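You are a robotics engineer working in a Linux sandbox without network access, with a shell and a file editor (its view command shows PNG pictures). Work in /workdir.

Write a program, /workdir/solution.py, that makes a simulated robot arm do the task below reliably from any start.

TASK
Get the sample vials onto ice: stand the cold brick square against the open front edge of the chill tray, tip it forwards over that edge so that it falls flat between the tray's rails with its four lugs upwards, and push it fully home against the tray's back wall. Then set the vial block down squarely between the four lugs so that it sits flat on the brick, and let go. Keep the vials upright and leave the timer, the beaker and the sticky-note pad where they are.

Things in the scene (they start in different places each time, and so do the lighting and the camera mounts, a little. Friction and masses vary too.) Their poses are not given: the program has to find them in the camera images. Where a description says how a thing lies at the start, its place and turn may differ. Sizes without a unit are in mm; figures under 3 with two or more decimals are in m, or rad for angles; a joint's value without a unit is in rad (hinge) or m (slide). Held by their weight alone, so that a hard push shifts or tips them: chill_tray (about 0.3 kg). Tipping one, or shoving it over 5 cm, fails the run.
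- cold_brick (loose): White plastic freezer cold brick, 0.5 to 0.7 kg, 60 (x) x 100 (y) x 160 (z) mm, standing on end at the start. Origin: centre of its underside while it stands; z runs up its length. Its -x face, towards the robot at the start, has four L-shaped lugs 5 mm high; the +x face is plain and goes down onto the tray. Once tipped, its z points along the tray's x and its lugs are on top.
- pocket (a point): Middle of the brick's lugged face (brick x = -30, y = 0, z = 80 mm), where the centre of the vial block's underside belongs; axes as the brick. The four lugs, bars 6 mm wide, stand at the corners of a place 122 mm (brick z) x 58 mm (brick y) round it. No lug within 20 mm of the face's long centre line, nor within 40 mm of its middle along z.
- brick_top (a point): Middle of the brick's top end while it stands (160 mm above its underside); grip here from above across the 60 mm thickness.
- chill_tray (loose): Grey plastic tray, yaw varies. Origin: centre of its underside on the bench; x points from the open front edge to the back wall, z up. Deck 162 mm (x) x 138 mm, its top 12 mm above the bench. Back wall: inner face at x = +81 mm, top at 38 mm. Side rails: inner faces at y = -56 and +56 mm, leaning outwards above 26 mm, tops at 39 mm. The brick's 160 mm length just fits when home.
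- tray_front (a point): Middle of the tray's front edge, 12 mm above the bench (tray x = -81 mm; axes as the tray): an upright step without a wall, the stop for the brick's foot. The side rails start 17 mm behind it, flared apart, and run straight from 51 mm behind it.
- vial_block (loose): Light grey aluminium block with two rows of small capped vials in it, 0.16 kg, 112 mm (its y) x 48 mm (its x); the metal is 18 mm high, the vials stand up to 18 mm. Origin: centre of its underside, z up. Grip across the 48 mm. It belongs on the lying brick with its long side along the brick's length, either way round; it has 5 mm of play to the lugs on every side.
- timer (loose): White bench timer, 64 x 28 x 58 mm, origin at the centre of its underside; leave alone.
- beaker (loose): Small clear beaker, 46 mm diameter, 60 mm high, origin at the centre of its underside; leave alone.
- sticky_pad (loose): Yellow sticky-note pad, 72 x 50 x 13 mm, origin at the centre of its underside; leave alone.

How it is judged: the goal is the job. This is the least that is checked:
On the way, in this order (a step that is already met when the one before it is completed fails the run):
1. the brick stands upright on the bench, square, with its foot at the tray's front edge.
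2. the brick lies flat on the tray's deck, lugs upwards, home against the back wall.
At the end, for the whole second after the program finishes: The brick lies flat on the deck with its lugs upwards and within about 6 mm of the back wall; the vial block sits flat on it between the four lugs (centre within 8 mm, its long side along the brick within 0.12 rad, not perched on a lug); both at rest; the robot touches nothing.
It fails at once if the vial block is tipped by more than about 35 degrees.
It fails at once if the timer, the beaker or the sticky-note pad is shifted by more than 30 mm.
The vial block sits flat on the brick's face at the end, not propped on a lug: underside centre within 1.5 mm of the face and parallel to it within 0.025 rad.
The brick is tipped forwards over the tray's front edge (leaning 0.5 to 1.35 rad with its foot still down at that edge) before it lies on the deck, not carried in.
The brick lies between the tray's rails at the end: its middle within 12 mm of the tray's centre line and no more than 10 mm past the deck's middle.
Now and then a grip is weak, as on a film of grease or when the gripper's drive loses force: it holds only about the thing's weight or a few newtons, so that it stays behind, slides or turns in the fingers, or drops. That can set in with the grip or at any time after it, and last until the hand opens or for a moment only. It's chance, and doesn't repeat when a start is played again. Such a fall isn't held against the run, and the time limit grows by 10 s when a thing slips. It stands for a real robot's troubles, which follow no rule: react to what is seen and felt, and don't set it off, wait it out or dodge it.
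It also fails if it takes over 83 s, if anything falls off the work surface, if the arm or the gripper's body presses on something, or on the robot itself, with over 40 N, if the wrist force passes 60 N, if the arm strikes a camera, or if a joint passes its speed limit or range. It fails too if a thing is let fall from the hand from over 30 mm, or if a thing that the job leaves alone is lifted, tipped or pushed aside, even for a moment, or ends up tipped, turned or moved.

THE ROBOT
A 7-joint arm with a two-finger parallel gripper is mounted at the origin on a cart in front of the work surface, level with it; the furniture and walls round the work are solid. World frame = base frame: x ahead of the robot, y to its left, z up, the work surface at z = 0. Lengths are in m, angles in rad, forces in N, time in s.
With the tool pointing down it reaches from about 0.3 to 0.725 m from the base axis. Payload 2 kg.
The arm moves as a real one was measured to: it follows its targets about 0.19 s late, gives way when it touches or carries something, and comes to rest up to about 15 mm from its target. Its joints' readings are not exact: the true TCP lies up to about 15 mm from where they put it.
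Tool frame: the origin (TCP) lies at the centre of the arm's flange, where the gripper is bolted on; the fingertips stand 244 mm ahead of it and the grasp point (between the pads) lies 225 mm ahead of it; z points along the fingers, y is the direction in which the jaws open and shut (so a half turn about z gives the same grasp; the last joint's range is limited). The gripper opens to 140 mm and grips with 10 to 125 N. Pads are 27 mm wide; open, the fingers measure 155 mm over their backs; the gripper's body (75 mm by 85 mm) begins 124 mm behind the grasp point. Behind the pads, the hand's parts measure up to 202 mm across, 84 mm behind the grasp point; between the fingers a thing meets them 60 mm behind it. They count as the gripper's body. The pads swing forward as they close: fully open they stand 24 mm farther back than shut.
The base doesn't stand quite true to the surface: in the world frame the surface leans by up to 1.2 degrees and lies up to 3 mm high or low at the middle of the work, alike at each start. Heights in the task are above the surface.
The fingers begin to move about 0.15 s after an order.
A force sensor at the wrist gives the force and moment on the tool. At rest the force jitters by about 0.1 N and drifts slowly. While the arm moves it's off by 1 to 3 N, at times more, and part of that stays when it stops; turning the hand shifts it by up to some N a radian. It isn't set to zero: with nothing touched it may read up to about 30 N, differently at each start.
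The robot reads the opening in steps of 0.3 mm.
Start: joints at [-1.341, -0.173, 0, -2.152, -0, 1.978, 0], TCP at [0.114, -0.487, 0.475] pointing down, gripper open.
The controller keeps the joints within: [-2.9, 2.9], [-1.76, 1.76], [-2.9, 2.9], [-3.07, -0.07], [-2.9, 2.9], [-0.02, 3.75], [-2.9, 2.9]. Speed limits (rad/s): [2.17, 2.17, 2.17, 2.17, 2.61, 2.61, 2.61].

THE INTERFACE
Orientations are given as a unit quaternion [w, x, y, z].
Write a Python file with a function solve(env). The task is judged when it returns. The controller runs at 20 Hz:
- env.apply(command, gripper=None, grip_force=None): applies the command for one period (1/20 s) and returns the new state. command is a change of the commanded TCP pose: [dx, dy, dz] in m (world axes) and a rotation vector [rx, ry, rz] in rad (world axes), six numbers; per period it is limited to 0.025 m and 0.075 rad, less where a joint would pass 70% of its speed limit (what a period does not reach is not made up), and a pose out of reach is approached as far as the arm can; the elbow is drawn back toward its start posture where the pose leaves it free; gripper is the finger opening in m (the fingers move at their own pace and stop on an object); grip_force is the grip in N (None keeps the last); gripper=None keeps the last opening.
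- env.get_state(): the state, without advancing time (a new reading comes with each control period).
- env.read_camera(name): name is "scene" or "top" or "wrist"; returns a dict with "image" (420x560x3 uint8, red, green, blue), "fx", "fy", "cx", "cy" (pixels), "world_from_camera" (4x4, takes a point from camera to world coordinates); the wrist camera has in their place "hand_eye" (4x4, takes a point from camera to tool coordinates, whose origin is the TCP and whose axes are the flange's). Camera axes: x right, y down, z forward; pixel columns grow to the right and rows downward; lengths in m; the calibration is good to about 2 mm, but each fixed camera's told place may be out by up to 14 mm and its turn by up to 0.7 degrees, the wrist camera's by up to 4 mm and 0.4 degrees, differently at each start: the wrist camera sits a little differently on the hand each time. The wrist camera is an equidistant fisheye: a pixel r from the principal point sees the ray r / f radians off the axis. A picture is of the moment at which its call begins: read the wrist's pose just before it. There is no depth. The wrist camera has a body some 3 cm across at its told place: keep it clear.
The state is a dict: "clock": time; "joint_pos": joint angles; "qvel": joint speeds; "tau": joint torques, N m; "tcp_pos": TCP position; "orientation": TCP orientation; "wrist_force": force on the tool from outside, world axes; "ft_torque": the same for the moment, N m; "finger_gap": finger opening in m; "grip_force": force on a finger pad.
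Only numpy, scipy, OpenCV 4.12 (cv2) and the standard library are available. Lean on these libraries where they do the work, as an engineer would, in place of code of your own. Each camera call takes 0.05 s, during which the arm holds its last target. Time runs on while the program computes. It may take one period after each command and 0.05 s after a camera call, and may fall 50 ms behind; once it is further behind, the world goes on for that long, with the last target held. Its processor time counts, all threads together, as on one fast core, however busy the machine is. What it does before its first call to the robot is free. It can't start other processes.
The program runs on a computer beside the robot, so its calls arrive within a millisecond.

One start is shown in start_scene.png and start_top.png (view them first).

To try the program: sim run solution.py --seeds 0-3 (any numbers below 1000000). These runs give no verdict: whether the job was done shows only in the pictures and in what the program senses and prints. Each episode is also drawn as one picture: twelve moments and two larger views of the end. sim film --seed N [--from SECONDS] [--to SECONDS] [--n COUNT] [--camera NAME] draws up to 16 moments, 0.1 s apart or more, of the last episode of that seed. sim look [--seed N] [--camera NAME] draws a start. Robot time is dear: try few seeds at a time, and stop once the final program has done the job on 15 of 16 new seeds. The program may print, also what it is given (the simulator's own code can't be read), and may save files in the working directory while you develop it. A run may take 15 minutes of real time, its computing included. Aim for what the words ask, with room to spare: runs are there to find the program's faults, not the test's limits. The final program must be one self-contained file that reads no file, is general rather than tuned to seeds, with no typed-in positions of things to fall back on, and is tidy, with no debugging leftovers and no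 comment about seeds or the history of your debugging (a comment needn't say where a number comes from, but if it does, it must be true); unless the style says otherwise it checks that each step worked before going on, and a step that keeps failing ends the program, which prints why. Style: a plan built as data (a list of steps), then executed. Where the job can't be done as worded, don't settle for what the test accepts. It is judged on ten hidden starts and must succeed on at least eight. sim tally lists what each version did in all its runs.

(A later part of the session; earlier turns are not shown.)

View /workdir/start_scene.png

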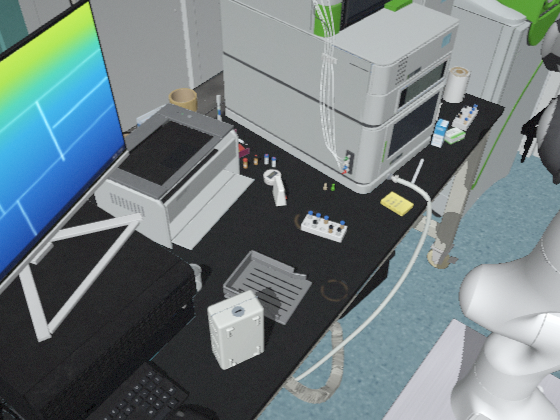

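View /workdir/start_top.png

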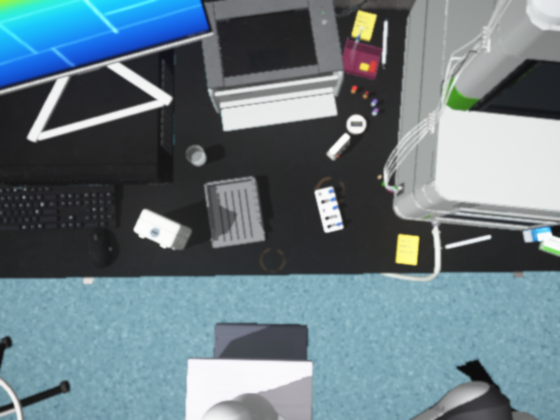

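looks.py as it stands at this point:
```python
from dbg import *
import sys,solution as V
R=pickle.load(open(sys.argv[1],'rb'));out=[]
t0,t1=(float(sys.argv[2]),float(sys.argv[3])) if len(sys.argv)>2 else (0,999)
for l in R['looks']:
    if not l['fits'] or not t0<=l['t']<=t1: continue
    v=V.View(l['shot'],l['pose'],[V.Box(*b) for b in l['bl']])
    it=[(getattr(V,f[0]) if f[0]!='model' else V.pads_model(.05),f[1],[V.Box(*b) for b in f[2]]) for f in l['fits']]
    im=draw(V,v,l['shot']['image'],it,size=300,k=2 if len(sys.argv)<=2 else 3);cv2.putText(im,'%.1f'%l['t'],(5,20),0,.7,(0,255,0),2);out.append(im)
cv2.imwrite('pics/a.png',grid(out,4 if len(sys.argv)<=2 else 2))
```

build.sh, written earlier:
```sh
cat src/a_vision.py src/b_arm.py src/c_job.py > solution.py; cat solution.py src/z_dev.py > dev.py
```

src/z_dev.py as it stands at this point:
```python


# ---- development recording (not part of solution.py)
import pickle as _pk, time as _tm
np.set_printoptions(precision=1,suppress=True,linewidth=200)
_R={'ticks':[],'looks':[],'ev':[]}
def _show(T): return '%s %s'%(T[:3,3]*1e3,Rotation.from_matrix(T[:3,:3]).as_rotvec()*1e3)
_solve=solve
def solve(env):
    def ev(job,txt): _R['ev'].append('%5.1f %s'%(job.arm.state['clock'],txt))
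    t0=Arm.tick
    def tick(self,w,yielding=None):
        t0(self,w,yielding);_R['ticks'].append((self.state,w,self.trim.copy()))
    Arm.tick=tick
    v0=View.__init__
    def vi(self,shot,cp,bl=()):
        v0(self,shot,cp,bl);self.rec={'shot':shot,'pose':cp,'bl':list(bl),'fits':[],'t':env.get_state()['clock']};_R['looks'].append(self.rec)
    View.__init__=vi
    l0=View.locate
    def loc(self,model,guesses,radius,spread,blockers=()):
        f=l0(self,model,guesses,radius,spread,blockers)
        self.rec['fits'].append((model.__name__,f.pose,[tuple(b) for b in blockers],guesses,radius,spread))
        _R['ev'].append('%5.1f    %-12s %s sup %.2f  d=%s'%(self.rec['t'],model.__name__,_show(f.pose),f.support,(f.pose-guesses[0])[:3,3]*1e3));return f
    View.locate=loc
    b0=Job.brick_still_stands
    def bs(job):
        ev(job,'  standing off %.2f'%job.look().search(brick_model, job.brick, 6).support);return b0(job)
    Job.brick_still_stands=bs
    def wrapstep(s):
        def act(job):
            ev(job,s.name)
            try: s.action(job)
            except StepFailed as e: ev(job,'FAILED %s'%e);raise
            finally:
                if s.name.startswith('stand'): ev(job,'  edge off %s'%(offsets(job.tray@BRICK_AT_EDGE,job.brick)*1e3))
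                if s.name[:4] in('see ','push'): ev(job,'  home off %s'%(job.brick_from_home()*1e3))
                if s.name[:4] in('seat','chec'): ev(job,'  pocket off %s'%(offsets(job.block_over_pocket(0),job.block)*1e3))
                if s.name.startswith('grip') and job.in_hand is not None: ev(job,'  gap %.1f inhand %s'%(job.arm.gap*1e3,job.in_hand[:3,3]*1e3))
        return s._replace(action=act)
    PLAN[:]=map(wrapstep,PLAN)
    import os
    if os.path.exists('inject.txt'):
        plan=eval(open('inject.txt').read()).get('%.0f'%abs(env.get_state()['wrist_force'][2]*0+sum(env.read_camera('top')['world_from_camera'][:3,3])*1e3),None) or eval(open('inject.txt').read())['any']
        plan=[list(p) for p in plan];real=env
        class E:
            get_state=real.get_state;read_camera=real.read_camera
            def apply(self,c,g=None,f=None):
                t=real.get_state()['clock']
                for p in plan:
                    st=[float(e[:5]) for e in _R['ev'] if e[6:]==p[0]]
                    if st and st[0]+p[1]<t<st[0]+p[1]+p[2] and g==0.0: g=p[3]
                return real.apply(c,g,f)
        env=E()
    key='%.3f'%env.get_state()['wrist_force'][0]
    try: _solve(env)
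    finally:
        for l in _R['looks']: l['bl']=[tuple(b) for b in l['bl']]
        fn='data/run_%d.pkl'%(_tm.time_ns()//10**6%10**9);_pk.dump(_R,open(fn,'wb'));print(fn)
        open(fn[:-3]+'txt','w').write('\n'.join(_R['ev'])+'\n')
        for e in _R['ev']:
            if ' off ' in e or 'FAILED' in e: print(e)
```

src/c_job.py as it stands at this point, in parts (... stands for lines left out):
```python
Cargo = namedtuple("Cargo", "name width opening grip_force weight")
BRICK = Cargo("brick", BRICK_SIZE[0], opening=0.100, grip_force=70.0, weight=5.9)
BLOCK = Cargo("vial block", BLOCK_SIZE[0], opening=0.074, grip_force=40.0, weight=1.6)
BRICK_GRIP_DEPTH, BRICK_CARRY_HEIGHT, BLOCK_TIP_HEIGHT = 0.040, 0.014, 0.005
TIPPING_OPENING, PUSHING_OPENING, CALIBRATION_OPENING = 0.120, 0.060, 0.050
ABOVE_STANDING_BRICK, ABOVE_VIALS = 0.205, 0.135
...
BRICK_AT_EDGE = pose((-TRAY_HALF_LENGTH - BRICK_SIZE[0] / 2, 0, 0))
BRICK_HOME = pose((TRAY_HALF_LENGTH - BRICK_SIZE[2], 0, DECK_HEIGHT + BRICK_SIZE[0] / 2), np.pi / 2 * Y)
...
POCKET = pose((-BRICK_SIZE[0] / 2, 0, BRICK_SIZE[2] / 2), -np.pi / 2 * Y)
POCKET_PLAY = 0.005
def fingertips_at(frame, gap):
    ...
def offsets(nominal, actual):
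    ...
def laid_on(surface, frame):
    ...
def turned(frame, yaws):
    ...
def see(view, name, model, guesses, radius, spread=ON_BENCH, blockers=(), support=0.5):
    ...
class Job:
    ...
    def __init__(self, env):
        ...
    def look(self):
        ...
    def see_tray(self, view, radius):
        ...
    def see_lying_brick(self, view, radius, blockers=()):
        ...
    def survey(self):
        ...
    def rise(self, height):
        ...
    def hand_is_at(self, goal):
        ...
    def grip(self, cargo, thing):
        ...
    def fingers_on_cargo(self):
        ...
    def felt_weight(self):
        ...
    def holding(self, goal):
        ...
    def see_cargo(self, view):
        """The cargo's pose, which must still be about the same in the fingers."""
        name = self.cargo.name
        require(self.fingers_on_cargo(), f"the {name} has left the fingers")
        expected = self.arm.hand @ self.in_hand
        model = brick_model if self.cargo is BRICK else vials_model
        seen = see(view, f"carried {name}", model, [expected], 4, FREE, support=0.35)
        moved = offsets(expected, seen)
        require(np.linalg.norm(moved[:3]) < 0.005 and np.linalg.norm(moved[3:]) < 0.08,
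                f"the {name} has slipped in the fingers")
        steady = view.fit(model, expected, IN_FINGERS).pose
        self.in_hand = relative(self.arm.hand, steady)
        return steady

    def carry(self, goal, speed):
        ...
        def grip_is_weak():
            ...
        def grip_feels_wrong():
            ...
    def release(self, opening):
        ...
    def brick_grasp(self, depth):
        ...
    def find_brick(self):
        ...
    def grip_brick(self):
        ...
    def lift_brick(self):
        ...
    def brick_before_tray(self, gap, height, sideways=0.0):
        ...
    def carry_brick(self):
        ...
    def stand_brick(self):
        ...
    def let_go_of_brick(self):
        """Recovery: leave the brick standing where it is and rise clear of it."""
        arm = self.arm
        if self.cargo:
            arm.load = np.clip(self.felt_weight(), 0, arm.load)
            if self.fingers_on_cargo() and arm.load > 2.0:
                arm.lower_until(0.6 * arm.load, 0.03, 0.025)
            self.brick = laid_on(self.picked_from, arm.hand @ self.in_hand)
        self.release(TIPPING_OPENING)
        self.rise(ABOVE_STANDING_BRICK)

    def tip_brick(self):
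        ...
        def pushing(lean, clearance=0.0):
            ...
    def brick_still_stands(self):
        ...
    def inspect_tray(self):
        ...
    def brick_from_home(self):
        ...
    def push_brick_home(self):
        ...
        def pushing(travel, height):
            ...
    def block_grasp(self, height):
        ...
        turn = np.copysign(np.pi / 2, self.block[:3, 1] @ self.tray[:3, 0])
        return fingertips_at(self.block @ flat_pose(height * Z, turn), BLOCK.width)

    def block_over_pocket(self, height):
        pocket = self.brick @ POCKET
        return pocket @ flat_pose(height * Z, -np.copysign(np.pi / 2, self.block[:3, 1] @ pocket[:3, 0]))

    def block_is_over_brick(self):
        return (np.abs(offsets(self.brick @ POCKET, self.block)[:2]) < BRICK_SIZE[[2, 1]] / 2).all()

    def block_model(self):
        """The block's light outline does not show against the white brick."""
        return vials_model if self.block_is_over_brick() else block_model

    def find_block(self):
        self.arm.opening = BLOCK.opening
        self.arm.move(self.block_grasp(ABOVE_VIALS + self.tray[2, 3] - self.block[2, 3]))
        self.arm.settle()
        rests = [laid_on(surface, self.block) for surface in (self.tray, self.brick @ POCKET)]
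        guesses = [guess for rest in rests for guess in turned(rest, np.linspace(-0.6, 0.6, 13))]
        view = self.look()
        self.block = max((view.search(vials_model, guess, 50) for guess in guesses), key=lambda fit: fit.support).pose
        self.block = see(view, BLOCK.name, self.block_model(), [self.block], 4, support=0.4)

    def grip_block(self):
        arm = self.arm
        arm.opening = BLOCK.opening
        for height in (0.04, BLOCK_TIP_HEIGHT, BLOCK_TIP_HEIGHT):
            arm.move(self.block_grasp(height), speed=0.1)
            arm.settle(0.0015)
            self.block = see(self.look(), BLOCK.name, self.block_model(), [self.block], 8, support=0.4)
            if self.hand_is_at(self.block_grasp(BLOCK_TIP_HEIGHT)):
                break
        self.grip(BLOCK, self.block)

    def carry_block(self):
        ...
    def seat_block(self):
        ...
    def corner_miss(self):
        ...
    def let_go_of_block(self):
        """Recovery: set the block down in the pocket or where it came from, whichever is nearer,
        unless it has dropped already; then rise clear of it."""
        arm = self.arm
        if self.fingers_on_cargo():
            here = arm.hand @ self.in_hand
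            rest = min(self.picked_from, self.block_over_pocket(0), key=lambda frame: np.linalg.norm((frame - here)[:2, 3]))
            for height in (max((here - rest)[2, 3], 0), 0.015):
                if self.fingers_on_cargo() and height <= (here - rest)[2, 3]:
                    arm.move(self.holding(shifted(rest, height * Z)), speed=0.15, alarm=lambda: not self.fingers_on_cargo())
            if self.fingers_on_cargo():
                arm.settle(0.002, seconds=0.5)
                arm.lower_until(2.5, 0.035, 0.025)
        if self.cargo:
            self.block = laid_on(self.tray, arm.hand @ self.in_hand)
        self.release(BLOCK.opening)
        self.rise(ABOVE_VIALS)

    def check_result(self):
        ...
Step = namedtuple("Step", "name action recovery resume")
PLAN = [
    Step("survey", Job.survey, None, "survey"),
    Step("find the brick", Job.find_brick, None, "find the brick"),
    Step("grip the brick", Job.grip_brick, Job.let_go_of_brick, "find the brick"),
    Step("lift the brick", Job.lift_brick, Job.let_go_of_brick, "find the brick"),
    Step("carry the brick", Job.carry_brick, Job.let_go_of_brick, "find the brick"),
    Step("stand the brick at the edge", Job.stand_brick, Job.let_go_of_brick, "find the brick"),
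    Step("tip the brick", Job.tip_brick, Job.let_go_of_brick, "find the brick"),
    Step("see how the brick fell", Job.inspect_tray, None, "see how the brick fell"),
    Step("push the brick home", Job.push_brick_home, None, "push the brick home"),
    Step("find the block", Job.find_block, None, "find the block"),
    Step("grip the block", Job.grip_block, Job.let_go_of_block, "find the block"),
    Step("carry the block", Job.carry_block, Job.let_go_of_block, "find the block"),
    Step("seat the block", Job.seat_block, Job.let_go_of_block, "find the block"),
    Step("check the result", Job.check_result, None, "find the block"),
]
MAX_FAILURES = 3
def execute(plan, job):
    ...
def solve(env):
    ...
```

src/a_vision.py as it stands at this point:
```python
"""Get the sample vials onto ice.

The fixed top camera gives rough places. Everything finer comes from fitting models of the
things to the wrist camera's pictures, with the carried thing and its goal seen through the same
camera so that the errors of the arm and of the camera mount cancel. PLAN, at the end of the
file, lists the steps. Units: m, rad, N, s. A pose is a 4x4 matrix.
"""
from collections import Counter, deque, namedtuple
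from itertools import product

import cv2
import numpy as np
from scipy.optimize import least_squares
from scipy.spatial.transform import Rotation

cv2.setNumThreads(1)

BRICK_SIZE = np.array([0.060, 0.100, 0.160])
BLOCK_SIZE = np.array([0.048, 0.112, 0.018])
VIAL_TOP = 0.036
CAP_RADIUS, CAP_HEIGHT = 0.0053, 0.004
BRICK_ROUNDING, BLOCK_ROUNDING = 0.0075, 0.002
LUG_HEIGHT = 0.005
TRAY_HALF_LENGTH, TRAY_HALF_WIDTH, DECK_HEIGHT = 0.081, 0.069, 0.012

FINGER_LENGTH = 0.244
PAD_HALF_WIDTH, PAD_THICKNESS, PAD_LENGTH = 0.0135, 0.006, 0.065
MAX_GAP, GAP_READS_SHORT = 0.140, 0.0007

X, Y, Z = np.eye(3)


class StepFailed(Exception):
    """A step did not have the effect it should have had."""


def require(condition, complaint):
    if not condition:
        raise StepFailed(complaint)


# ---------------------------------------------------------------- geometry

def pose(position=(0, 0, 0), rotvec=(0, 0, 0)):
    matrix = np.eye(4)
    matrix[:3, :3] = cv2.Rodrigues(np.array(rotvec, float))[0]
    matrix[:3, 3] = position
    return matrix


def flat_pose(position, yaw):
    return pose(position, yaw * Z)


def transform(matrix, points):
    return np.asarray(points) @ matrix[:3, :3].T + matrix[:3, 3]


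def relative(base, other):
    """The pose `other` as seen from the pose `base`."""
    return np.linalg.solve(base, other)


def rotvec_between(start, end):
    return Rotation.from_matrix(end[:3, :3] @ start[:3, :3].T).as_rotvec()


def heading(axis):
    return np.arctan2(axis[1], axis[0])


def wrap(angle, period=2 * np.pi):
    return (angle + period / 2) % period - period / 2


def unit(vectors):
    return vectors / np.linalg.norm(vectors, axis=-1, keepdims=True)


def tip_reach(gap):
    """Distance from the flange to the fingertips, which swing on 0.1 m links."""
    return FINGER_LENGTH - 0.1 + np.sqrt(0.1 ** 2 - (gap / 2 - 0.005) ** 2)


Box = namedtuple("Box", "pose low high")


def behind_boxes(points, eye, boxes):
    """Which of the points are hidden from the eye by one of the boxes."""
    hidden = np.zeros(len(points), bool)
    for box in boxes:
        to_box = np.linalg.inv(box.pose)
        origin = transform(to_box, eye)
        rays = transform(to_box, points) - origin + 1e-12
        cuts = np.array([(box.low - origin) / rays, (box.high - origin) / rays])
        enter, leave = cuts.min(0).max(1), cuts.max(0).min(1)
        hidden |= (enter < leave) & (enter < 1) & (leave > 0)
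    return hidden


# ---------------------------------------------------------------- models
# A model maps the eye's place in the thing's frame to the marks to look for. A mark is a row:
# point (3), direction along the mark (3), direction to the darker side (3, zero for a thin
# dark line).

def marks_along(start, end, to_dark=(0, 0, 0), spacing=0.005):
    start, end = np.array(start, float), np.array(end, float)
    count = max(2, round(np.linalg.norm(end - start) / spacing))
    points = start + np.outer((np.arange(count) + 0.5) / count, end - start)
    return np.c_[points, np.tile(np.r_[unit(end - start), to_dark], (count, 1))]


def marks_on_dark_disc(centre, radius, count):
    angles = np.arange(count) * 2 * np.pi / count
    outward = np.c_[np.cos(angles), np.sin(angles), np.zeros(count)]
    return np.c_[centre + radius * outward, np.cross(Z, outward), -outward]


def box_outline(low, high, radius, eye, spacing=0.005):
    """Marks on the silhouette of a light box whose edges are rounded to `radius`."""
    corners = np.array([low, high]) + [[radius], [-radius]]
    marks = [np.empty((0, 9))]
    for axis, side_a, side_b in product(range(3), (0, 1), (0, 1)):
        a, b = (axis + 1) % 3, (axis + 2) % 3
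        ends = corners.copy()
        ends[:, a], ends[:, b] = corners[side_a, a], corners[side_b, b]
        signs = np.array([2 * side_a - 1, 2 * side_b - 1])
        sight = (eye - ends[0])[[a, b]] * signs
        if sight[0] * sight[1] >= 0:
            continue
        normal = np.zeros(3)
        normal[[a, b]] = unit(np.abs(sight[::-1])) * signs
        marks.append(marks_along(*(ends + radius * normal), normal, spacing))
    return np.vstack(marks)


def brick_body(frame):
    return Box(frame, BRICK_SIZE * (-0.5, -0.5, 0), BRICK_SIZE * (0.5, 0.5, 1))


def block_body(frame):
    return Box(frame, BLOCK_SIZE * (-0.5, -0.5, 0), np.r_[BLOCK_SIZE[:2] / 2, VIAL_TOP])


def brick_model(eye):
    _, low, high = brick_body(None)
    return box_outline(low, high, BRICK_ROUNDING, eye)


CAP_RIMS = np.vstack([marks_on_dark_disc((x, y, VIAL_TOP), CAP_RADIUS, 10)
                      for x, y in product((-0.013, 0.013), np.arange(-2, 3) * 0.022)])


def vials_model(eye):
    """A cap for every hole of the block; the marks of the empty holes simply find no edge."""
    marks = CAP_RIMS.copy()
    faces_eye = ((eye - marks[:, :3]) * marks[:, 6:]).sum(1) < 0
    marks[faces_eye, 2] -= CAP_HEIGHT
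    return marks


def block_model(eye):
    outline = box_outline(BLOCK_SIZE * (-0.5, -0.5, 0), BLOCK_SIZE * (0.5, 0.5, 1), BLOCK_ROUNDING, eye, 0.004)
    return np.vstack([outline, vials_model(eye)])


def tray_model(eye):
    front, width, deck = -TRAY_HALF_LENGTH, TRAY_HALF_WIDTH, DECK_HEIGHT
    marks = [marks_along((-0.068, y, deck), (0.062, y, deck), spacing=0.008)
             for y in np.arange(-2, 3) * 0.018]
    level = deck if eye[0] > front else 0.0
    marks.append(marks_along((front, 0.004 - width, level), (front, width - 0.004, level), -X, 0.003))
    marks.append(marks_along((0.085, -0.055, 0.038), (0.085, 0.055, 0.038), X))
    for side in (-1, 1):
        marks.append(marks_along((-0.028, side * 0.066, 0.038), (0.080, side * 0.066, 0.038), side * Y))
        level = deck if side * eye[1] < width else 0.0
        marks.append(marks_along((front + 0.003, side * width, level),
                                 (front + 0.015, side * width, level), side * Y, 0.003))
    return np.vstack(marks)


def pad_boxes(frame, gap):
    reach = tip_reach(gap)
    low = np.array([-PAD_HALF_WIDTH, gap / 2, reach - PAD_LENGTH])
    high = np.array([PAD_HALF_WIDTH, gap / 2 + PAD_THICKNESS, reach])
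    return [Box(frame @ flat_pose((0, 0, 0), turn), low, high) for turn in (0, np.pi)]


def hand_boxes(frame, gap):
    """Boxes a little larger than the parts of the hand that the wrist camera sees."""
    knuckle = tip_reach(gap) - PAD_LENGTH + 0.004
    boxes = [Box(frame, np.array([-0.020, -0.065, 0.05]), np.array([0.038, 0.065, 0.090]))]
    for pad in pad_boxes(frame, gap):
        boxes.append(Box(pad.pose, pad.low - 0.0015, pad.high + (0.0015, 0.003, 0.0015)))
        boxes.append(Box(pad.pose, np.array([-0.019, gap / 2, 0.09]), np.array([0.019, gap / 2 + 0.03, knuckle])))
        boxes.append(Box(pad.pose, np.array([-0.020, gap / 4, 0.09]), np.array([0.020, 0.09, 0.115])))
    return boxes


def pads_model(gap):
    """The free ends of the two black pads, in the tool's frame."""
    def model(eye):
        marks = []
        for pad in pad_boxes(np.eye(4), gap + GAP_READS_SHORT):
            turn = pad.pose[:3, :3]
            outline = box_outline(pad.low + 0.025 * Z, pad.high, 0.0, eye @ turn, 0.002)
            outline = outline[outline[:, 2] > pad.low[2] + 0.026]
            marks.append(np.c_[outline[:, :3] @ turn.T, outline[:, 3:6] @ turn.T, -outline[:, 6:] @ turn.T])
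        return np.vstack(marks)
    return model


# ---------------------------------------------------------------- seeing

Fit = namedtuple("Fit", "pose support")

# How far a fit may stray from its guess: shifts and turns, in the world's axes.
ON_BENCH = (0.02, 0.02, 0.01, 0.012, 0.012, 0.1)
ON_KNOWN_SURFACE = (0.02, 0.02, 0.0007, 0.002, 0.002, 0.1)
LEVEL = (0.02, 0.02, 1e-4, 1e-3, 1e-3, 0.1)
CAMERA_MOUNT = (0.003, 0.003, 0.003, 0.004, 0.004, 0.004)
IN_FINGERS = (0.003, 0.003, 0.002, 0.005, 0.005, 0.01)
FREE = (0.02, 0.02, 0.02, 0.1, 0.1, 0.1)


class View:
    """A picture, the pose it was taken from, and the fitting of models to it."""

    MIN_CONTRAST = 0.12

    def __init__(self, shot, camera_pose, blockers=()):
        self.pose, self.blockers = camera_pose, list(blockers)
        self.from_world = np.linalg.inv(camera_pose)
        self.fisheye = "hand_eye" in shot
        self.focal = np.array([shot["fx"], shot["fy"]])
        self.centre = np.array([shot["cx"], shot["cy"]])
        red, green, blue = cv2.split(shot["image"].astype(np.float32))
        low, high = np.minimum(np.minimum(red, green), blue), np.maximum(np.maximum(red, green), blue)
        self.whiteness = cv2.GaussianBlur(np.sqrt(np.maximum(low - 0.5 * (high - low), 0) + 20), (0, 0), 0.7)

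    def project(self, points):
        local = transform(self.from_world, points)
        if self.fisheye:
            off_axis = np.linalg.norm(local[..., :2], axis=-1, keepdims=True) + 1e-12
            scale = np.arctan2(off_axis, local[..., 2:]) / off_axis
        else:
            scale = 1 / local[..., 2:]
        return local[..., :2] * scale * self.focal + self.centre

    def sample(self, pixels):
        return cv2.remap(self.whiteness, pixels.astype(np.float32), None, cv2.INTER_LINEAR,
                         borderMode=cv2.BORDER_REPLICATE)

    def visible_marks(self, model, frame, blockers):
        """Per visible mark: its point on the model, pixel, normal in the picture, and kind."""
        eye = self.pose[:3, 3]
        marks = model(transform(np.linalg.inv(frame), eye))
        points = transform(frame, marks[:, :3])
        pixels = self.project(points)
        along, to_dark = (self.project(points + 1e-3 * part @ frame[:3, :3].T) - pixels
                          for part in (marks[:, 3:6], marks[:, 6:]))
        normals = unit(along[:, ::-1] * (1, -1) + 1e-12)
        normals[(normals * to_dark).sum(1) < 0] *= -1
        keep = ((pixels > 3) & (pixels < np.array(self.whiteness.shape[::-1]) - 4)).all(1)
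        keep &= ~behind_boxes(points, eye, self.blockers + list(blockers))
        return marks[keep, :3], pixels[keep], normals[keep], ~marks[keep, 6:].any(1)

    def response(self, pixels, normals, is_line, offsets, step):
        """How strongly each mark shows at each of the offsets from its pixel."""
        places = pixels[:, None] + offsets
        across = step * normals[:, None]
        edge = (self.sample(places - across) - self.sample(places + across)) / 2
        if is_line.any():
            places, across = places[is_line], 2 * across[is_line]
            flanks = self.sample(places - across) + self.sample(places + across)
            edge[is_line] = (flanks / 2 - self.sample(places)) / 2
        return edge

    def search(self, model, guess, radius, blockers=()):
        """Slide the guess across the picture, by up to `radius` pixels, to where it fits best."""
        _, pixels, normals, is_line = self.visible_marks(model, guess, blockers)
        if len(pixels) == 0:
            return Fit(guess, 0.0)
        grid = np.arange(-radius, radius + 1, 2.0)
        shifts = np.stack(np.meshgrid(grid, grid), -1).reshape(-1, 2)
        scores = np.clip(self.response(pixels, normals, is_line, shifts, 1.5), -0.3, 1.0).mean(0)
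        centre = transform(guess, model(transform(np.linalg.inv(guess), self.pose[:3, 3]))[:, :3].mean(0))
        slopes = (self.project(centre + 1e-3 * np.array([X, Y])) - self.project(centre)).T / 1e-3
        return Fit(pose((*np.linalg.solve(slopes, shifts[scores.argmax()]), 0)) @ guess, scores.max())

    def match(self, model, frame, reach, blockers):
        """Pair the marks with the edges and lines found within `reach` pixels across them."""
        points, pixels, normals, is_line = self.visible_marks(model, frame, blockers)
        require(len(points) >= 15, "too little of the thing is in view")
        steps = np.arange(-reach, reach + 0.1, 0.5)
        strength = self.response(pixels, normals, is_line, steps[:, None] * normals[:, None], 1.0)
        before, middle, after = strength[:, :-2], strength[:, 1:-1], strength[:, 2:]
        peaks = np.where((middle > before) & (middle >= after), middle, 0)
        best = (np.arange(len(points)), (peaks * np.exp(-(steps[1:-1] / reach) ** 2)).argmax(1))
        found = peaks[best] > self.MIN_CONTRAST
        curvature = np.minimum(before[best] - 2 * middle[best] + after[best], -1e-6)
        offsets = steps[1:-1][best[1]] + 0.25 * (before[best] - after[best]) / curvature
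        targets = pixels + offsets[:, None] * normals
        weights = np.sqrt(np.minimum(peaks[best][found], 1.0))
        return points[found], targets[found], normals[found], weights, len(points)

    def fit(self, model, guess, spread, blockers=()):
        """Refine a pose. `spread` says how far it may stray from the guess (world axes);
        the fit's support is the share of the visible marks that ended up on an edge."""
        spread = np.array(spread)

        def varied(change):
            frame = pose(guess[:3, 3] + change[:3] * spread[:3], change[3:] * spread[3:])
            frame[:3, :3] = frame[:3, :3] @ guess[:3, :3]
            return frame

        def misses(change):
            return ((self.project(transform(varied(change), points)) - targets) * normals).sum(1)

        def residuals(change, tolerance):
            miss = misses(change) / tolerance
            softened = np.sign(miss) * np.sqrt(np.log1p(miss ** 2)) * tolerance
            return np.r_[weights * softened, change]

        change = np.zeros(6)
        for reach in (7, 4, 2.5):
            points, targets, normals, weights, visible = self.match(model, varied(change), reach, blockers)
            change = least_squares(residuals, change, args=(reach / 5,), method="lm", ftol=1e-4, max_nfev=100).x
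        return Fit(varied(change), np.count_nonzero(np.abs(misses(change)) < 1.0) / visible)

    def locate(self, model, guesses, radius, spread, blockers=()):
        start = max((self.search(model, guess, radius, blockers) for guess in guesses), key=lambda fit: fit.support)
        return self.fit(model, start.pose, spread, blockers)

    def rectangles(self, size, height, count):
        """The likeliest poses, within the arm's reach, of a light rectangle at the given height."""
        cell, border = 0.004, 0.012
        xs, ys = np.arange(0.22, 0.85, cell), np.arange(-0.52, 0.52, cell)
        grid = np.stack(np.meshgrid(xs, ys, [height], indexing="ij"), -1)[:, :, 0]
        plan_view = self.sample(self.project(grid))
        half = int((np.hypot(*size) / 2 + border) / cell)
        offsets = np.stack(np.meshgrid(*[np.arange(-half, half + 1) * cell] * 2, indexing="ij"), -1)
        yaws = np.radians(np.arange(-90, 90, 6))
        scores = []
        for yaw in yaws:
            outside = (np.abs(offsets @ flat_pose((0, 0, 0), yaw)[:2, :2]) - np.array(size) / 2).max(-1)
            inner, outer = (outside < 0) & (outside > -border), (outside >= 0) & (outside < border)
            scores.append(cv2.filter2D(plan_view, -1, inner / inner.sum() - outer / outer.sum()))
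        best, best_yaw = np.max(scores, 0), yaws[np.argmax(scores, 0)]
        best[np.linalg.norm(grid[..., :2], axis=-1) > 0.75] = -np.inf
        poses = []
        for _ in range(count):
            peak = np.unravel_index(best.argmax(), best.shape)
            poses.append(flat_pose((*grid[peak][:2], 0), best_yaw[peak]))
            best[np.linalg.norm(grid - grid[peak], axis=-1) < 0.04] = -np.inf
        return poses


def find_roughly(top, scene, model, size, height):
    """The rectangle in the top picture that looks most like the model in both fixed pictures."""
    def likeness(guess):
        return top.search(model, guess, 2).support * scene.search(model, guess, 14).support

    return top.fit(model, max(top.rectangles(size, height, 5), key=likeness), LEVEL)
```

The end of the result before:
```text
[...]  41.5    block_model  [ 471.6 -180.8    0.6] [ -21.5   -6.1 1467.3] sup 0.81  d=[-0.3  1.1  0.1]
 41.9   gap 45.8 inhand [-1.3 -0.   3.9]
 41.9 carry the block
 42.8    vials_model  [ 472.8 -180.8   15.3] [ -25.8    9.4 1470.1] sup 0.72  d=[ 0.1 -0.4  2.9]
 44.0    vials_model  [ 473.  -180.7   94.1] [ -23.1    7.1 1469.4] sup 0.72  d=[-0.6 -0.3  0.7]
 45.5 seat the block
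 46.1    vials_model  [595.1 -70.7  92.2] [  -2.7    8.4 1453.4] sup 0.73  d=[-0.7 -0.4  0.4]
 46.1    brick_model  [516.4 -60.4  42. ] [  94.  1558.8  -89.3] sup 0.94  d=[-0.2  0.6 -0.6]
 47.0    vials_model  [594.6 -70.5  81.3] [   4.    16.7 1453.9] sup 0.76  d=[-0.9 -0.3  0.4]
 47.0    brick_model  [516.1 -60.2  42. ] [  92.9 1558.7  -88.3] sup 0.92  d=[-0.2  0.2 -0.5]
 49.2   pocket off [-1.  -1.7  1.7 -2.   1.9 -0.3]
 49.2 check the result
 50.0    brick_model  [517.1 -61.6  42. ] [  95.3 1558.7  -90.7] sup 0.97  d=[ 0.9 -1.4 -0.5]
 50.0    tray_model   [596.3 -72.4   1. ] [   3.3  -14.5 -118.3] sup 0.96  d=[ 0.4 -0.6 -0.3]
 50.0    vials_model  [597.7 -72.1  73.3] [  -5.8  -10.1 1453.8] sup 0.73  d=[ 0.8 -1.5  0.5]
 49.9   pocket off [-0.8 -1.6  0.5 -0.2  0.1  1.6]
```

```bash
cd /workdir; sed -i 's/get_state=real.get_state;read_camera=real.read_camera/get_state=staticmethod(real.get_state);read_camera=staticmethod(real.read_camera)/; s/^        plan=eval.*/        plan=eval(open("inject.txt").read())/' src/z_dev.py; sed -i 's/np.linalg.norm(moved\[:3\]) < 0.005/np.linalg.norm(moved[:3]) < 0.006/' src/c_job.py; sh build.sh
echo "[('carry the brick',1.2,0.35,0.064),('carry the block',2.9,0.3,0.054)]" > inject.txt; sim run dev.py --seeds 17; rm inject.txt; f=$(ls -t data/run*.pkl|head -1); cat ${f%pkl}txt; python3 looks.py $f
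```

```text
seed 17: ran (51.02 s, 1.57 s of it while the program computed)
  peaks (forces smoothed over 0.04 s; joint_speed as a share of its limit): {'wrist_N': 8.08, 'joint_speed': 0.49}
  printed:
    10.6 s: 'carry the brick' failed: the brick has left the fingers
    45.0 s: 'carry the block' failed: the vial block has left the fingers
    47.0 s: 'find the block' failed: the vial block is not seen where it should be
    48.3 s: 'find the block' failed: the vial block is not seen where it should be
    49.4 s: 'find the block' failed: the vial block is not seen where it should be
    Giving up: 'find the block' keeps failing: the vial block is not seen where it should be
    data/run_216973714.pkl
     10.6 FAILED the brick has left the fingers
     23.4   edge off [-2.7  0.6  0.1 -5.7  4.4 -2.3]
     26.9   standing off 0.11
     29.1   home off [-27.3   1.3  -0.4  -0.    0.3   0.2]
     36.7   home off [-0.3  1.  -0.4 -0.   0.1 -6.4]
     45.0 FAILED the vial block has left the fingers
     47.0 FAILED the vial block is not seen where it should be
     48.3 FAILED the vial block is not seen where it should be
     49.4 FAILED the vial block is not seen where it should be
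seed 17 drawn, picture: /workdir/pics/film_23_17.png
1 run
  0.0 survey
  1.1    model        [-2.8 -0.5 -2.7] [-0.  -0.   1.5] sup 0.92  d=[-2.8 -0.5 -2.7]
  1.0 find the brick
  5.2    brick_model  [451.1 272.    3.3] [ -4.4  -7.3 324.8] sup 0.95  d=[ 24.1 -13.4   3.3]
  5.1 grip the brick
  6.9    brick_model  [449.4 273.8   3.5] [ -1.6  -7.5 327.1] sup 0.92  d=[-1.7  1.9  0.2]
  7.7    brick_model  [449.3 273.7   3.8] [ -3.5  -6.9 326.5] sup 0.94  d=[-0.1 -0.1  0.3]
  8.2   gap 58.1 inhand [  1.1  -1.3 116.4]
  8.2 lift the brick
  9.2    brick_model  [451.5 273.5  17.9] [ -4.4  -8.  325.5] sup 0.97  d=[0.6 0.2 0.2]
  9.2 carry the brick
 10.6 FAILED the brick has left the fingers
 12.2 find the brick
 13.0    brick_model  [463.5 191.3   3. ] [ -6.8 -11.9 263.9] sup 0.95  d=[ 2.1 -7.8 -1.1]
 13.0 grip the brick
 14.9    brick_model  [460.7 193.7   2.9] [ -3.3  -4.4 268.6] sup 0.94  d=[-2.8  2.4 -0.1]
 16.1    brick_model  [460.7 193.4   3.2] [ -6.2  -4.7 267.6] sup 0.95  d=[ 0.  -0.2  0.3]
 16.5   gap 58.1 inhand [  1.2  -1.3 116.3]
 16.5 lift the brick
 17.6    brick_model  [461.7 194.4  17.1] [ -4.9  -4.7 268.8] sup 0.97  d=[ 0.4 -0.1 -0. ]
 17.5 carry the brick
 20.2 stand the brick at the edge
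 20.4    brick_model  [479.6 -11.8  16.6] [  0.4  -0.7 -84.1] sup 0.88  d=[0.1 0.  0. ]
 20.4    tray_model   [606.1 -25.1   2.7] [ -2.1  -1.7 -81.6] sup 0.91  d=[-0.5 -3.3 -0.6]
 21.3    brick_model  [487.5 -16.    7.2] [ -4.5  -3.1 -86.7] sup 0.80  d=[ 0.2 -0.  -0.2]
 21.3    tray_model   [605.9 -24.9   2.7] [ -3.8  -5.  -82. ] sup 0.90  d=[-0.3  0.2 -0. ]
 23.4    brick_model  [493.  -15.    1.8] [ -9.8  -1.8 -82.9] sup 0.72  d=[-0.5  0.4 -0.4]
 23.4    tray_model   [606.3 -24.7   2.5] [ -4.3  -6.4 -80.6] sup 0.88  d=[ 0.4  0.2 -0.2]
 23.4   edge off [-2.7  0.6  0.1 -5.7  4.4 -2.3]
 23.4 tip the brick
 26.9   standing off 0.11
 26.9 see how the brick fell
 29.1    brick_model  [506.3 -16.3  42.7] [  60.  1564.2  -66.7] sup 0.90  d=[-1.   0.3 -1.1]
 29.1    tray_model   [612.7 -26.3   1.4] [ -5.6 -10.8 -80.1] sup 0.96  d=[ 6.5 -1.6 -1.1]
 29.1    brick_model  [506.4 -16.3  41.8] [  58.2 1559.3  -67.1] sup 0.92  d=[-0.1  0.  -0.4]
 29.1   home off [-27.3   1.3  -0.4  -0.    0.3   0.2]
 29.1 push the brick home
 36.8    brick_model  [536.7 -18.3  42. ] [  63.5 1559.   -72.4] sup 0.96  d=[ 3.1  0.2 -0.5]
 36.8    tray_model   [616.2 -26.3   1.1] [ -5.9 -13.7 -80.5] sup 1.00  d=[ 3.5 -0.  -0.2]
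 36.8    brick_model  [536.8 -18.3  41.6] [  63.5 1556.   -72.7] sup 0.96  d=[-0.   0.  -0.4]
 36.7   home off [-0.3  1.  -0.4 -0.   0.1 -6.4]
 36.7 find the block
 38.7    block_model  [ 535.7 -222.1    1.1] [    2.1   -15.3 -1263.7] sup 0.86  d=[ 0.6  0.7 -0.3]
 38.6 grip the block
 40.5    block_model  [ 535.6 -219.5    0.7] [   -2.8   -11.6 -1259.7] sup 0.83  d=[-0.1  2.6 -0.4]
 41.5    block_model  [ 535.6 -218.6    0.7] [   -2.7    -9.3 -1258.9] sup 0.82  d=[-0.   0.9  0.1]
 41.9   gap 45.8 inhand [-0.2 -0.1  2.5]
 41.9 carry the block
 42.7    vials_model  [ 536.2 -218.9   13.2] [  -12.1   -14.4 -1256.3] sup 0.72  d=[-0.4 -0.4  0.5]
 44.0    vials_model  [ 537.4 -218.8   93.9] [  -10.3   -13.  -1256.7] sup 0.72  d=[-0.3 -0.3  0.3]
 45.0 FAILED the vial block has left the fingers
 46.2 find the block
 47.0    block_model  [630.7 -90.9   6.5] [    7.1   -12.6 -1657.9] sup 0.17  d=[2.9 0.2 5.3]
 47.0 FAILED the vial block is not seen where it should be
 47.0 find the block
 48.3    block_model  [622.  -87.7   1.2] [    5.7   -15.6 -1663.3] sup 0.16  d=[ 0.1  0.9 -0.5]
 48.3 FAILED the vial block is not seen where it should be
 48.3 find the block
 49.4    block_model  [617.8 -87.7  -1.8] [    5.4   -15.5 -1662.2] sup 0.16  d=[-0.   0.5 -3.4]
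 49.4 FAILED the vial block is not seen where it should be
```

```bash
cd /workdir; python3 looks.py data/run_216973714.pkl 43 49
```

View /workdir/pics/a.png

View /workdir/pics/film_23_17.png

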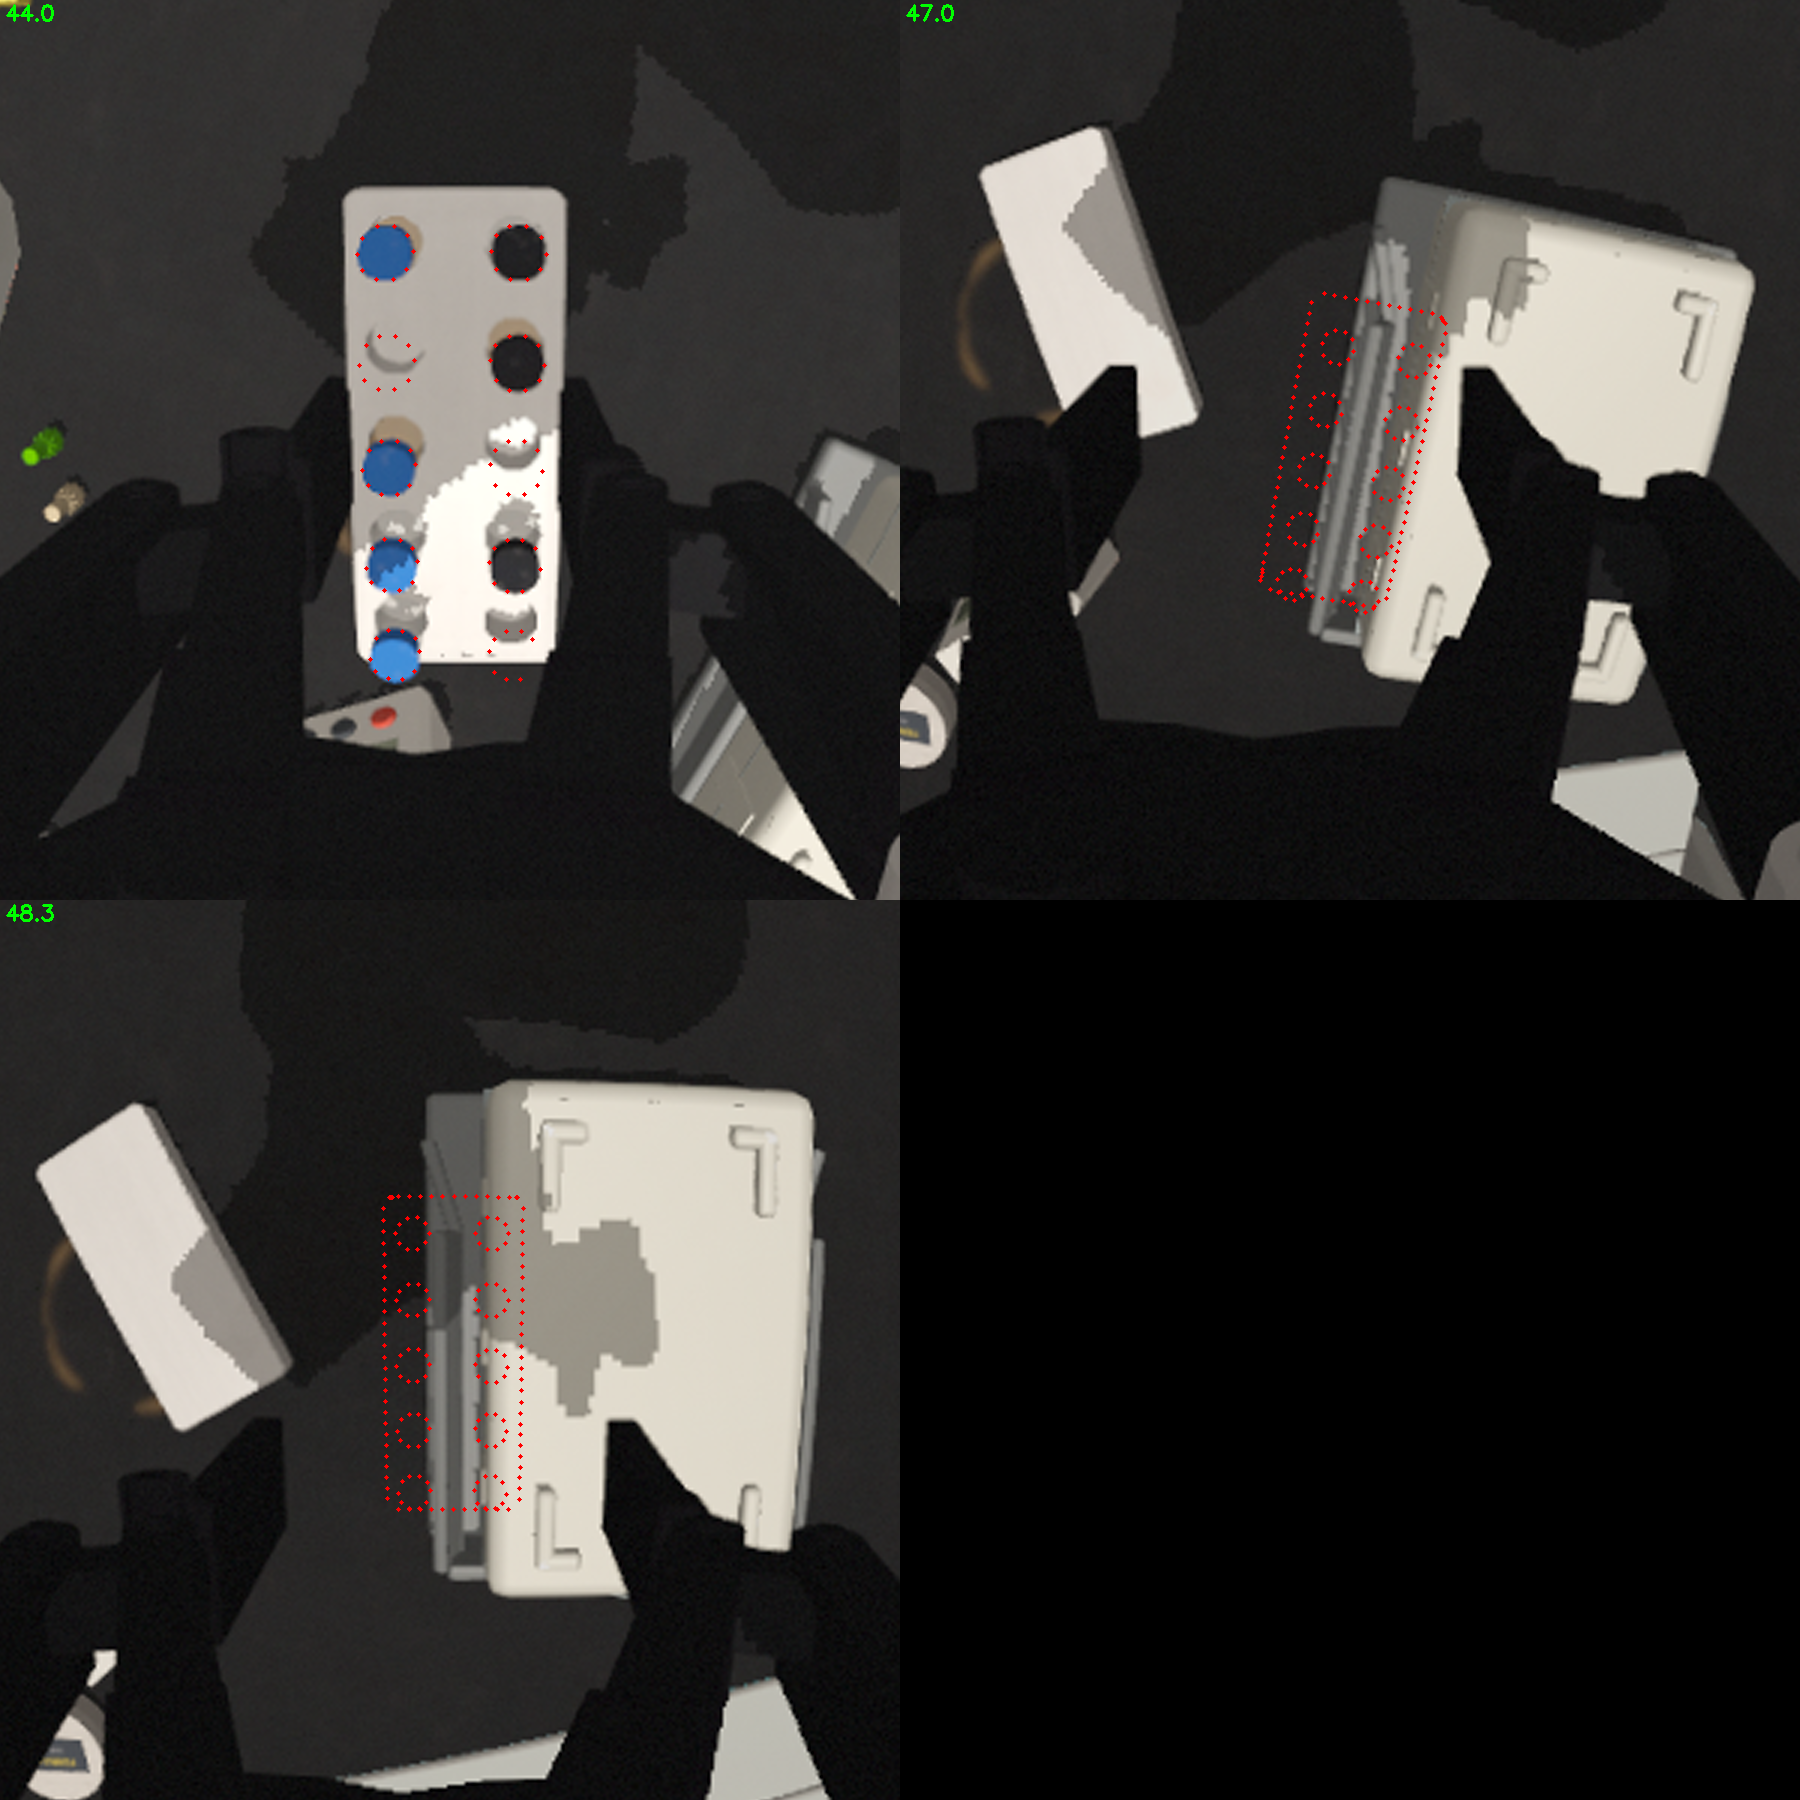

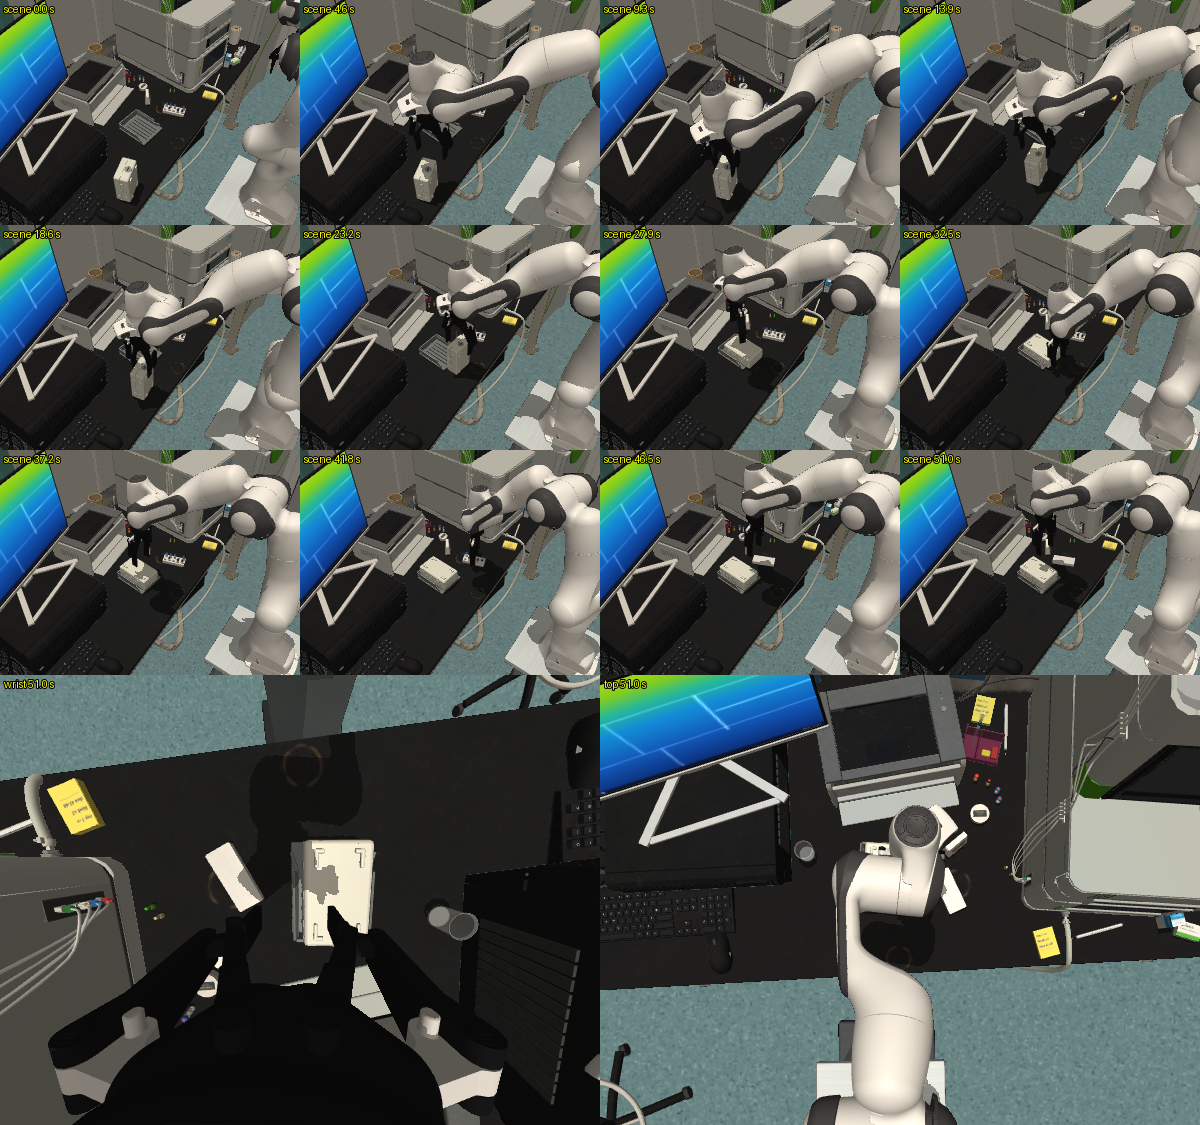

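```bash
cd /workdir; python3 - <<'E'
s=open('src/c_job.py').read()
a=s.index("    def block_is_over_brick");b=s.index("    def find_block")
s=s[:a]+'''    def see_block(self, view, guess, radius):
        """On the white brick the block's light outline does not show, only its vials."""
        on_brick = (np.abs(offsets(self.brick @ POCKET, guess)[:2]) < BRICK_SIZE[[2, 1]] / 2).all()
        self.block = see(view, BLOCK.name, vials_model if on_brick else block_model, [guess], radius, support=0.4)

'''+s[b:]
s=s.replace('''        self.block = max((view.search(vials_model, guess, 50) for guess in guesses), key=lambda fit: fit.support).pose
        self.block = see(view, BLOCK.name, self.block_model(), [self.block], 4, support=0.4)
''','''        self.see_block(view, view.best_search(vials_model, guesses, 50).pose, 4)
''').replace("self.block = see(self.look(), BLOCK.name, self.block_model(), [self.block], 8, support=0.4)","self.see_block(self.look(), self.block, 8)")
s=s.replace('''    def find_block(self):
''','''    def find_block(self):
        """Look for the block round its last known place, both on the bench and on the brick."""
''')
a=s.index("        if self.fingers_on_cargo():\n            here");b=s.index("        if self.cargo:\n            self.block = laid_on")
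s=s[:a]+'''        if self.fingers_on_cargo():
            here = arm.hand @ self.in_hand
            rest = min(self.picked_from, self.block_over_pocket(0),
                       key=lambda place: np.linalg.norm((place - here)[:2, 3]))
            height = max((here - rest)[2, 3], 0)
            route = [self.holding(shifted(rest, above * Z)) for above in (height, min(height, 0.015))]
            if arm.move(*route, speed=0.15, alarm=lambda: not self.fingers_on_cargo()):
                arm.settle(0.002, seconds=0.5)
                arm.lower_until(1.8, 0.03, 0.02)
'''+s[b:]
open('src/c_job.py','w').write(s)
s=open('src/a_vision.py').read()
a=s.index("    def locate(");b=s.index("    def rectangles")
s=s[:a]+'''    def best_search(self, model, guesses, radius, blockers=()):
        return max((self.search(model, guess, radius, blockers) for guess in guesses), key=lambda fit: fit.support)

    def locate(self, model, guesses, radius, spread, blockers=()):
        return self.fit(model, self.best_search(model, guesses, radius, blockers).pose, spread, blockers)

'''+s[b:]
open('src/a_vision.py','w').write(s)
E
sh build.sh
echo "[('stand the brick at the edge',0.5,0.35,0.064),('carry the block',2.3,0.3,0.054)]" > inject.txt; sim run dev.py --seeds 20;  f=$(ls -t data/run*.pkl|head -1); grep -A12 FAILED ${f%pkl}txt
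echo "[('lift the brick',0.0,0.8,0.064),('seat the block',-0.0,0.3,0.054)]" > inject.txt; sim run dev.py --seeds 21; rm inject.txt; f=$(ls -t data/run*.pkl|head -1); grep -A12 FAILED ${f%pkl}txt
```

```text
seed 20: ran (62.32 s, 1.07 s of it while the program computed)
  peaks (forces smoothed over 0.04 s; joint_speed as a share of its limit): {'wrist_N': 7.82, 'joint_speed': 0.49}
  printed:
    14.2 s: 'stand the brick at the edge' failed: the brick has left the fingers
    44.5 s: 'carry the block' failed: the grip has lost its force
    Done: the vial block sits between the lugs of the brick in the tray.
    data/run_217143513.pkl
     14.2 FAILED the brick has left the fingers
     14.2   edge off [-14.2   1.4  11.8   0.5   0.7   4.2]
     24.4   edge off [-2.3  0.9 -1.8 -4.8 -0.2 -1.8]
     27.9   standing off 0.10
     30.1   home off [-31.    1.2  -0.9   0.1   0.7  -0.5]
     37.9   home off [-0.2  1.2 -0.6 -0.1  0.4  0.4]
     44.5 FAILED the grip has lost its force
     60.1   pocket off [-0.7 -1.   1.  -1.   1.2 -1.7]
     60.9   pocket off [-0.6 -1.2  0.3 -0.1  0.1 -2.7]
seed 20 drawn, picture: /workdir/pics/film_24_20.png
1 run
 14.2 FAILED the brick has left the fingers
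 14.2   edge off [-14.2   1.4  11.8   0.5   0.7   4.2]
 15.8 find the brick
 16.6    brick_model  [461.4  -0.4  -0.2] [-11.  -12.   13.1] sup 0.94  d=[-0.4 -1.9 -2.8]
 16.6 grip the brick
 18.4    brick_model  [459.6   2.5   1.2] [-5.5 -6.9 19.1] sup 0.94  d=[-1.8  2.9  1.4]
 19.2    brick_model  [459.5   2.5   1. ] [-5.3 -6.7 15.8] sup 0.95  d=[-0.1  0.  -0.2]
 19.7   gap 58.5 inhand [  0.1  -1.  116.1]
 19.7 lift the brick
 20.7    brick_model  [460.3   2.7  14.7] [-4.1 -5.5 21.3] sup 0.96  d=[-0.1  0.1  0. ]
 20.7 carry the brick
 21.3 stand the brick at the edge
 21.6    brick_model  [456.4   1.   17.3] [-1.6 -0.8  9.4] sup 0.96  d=[ 0. -0.  0.]
--
 44.5 FAILED the grip has lost its force
 47.6 find the block
 48.5    block_model  [ 501.6 -204.2    0.4] [ -23.7   -5.3 1251.5] sup 0.84  d=[ 2.2 -0.4  0.3]
 48.4 grip the block
 50.3    block_model  [ 501.4 -201.2   -0.4] [ -23.8   -1.4 1254.3] sup 0.83  d=[-0.2  3.  -0.9]
 51.3    block_model  [ 501.2 -200.1   -0.4] [ -23.2    0.4 1255.5] sup 0.81  d=[-0.2  1.1  0. ]
 51.7   gap 45.8 inhand [-0.3 -0.3  2.5]
 51.7 carry the block
 52.6    vials_model  [ 501.  -200.8   12.3] [ -20.8   12.8 1258. ] sup 0.71  d=[-1.1 -0.4  0.7]
 53.8    vials_model  [ 502.5 -200.7   93.3] [ -26.2   15.9 1258. ] sup 0.72  d=[-0.5 -0.3  0.3]
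 55.5 seat the block
 56.8    vials_model  [591.9   1.9  91.8] [  -7.7    3.8 1583.2] sup 0.73  d=[-0.6 -0.1  0.6]
 56.8    brick_model  [512.9   2.1  41.4] [ -12.  1555.2    6.8] sup 1.00  d=[-0.1  0.8 -0.2]
seed 21: ran (46.62 s, 0.72 s of it while the program computed)
  peaks (forces smoothed over 0.04 s; joint_speed as a share of its limit): {'wrist_N': 38.66, 'joint_speed': 0.49}
  printed:
    9.7 s: 'lift the brick' failed: the brick did not come up with the hand
    44.0 s: 'grip the block' failed: the fingers closed to 0 mm on the vial block
    Giving up: the hand ran into something
    data/run_217236766.pkl
      9.7 FAILED the brick did not come up with the hand
     21.2   edge off [ -2.4   1.2  -1.  -10.9  -1.9  -7.4]
     24.7   standing off 0.10
     26.9   home off [-27.2   1.4  -0.7  -0.    0.5   2.2]
     34.5   home off [-0.4  1.6 -0.5 -0.   0.2  2.8]
     44.0 FAILED the fingers closed to 0 mm on the vial block
seed 21 drawn, picture: /workdir/pics/film_25_21.png
1 run
  9.7 FAILED the brick did not come up with the hand
 11.2 find the brick
 12.1    brick_model  [443.4 196.1   2.8] [  -1.   -10.4 -543.7] sup 0.95  d=[-1.8 -5.9  0.2]
 12.0 grip the brick
 13.7    brick_model  [441.6 198.3   2.3] [  -0.2   -7.8 -542.7] sup 0.95  d=[-1.8  2.2 -0.4]
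 14.6    brick_model  [441.2 198.8   2.5] [   1.4   -4.4 -542.2] sup 0.95  d=[-0.4  0.5  0.2]
 15.0   gap 58.5 inhand [ -0.1  -1.7 116.2]
 15.0 lift the brick
 16.1    brick_model  [442.4 199.   16.2] [   4.6   -1.9 -541.1] sup 0.97  d=[ 0.2 -0.3 -0.3]
 16.0 carry the brick
 17.0 stand the brick at the edge
 17.4    brick_model  [452.3 128.   15.2] [   0.5    4.9 -210.8] sup 0.84  d=[-0.3  0.1  0.1]
 17.4    tray_model   [576.8 103.1   3.5] [   2.3   -1.3 -206.1] sup 0.86  d=[-0.2  0.9  1.6]
--
 44.0 FAILED the fingers closed to 0 mm on the vial block
 44.0   gap 0.0 inhand [-42.2 -14.8  60.4]
```

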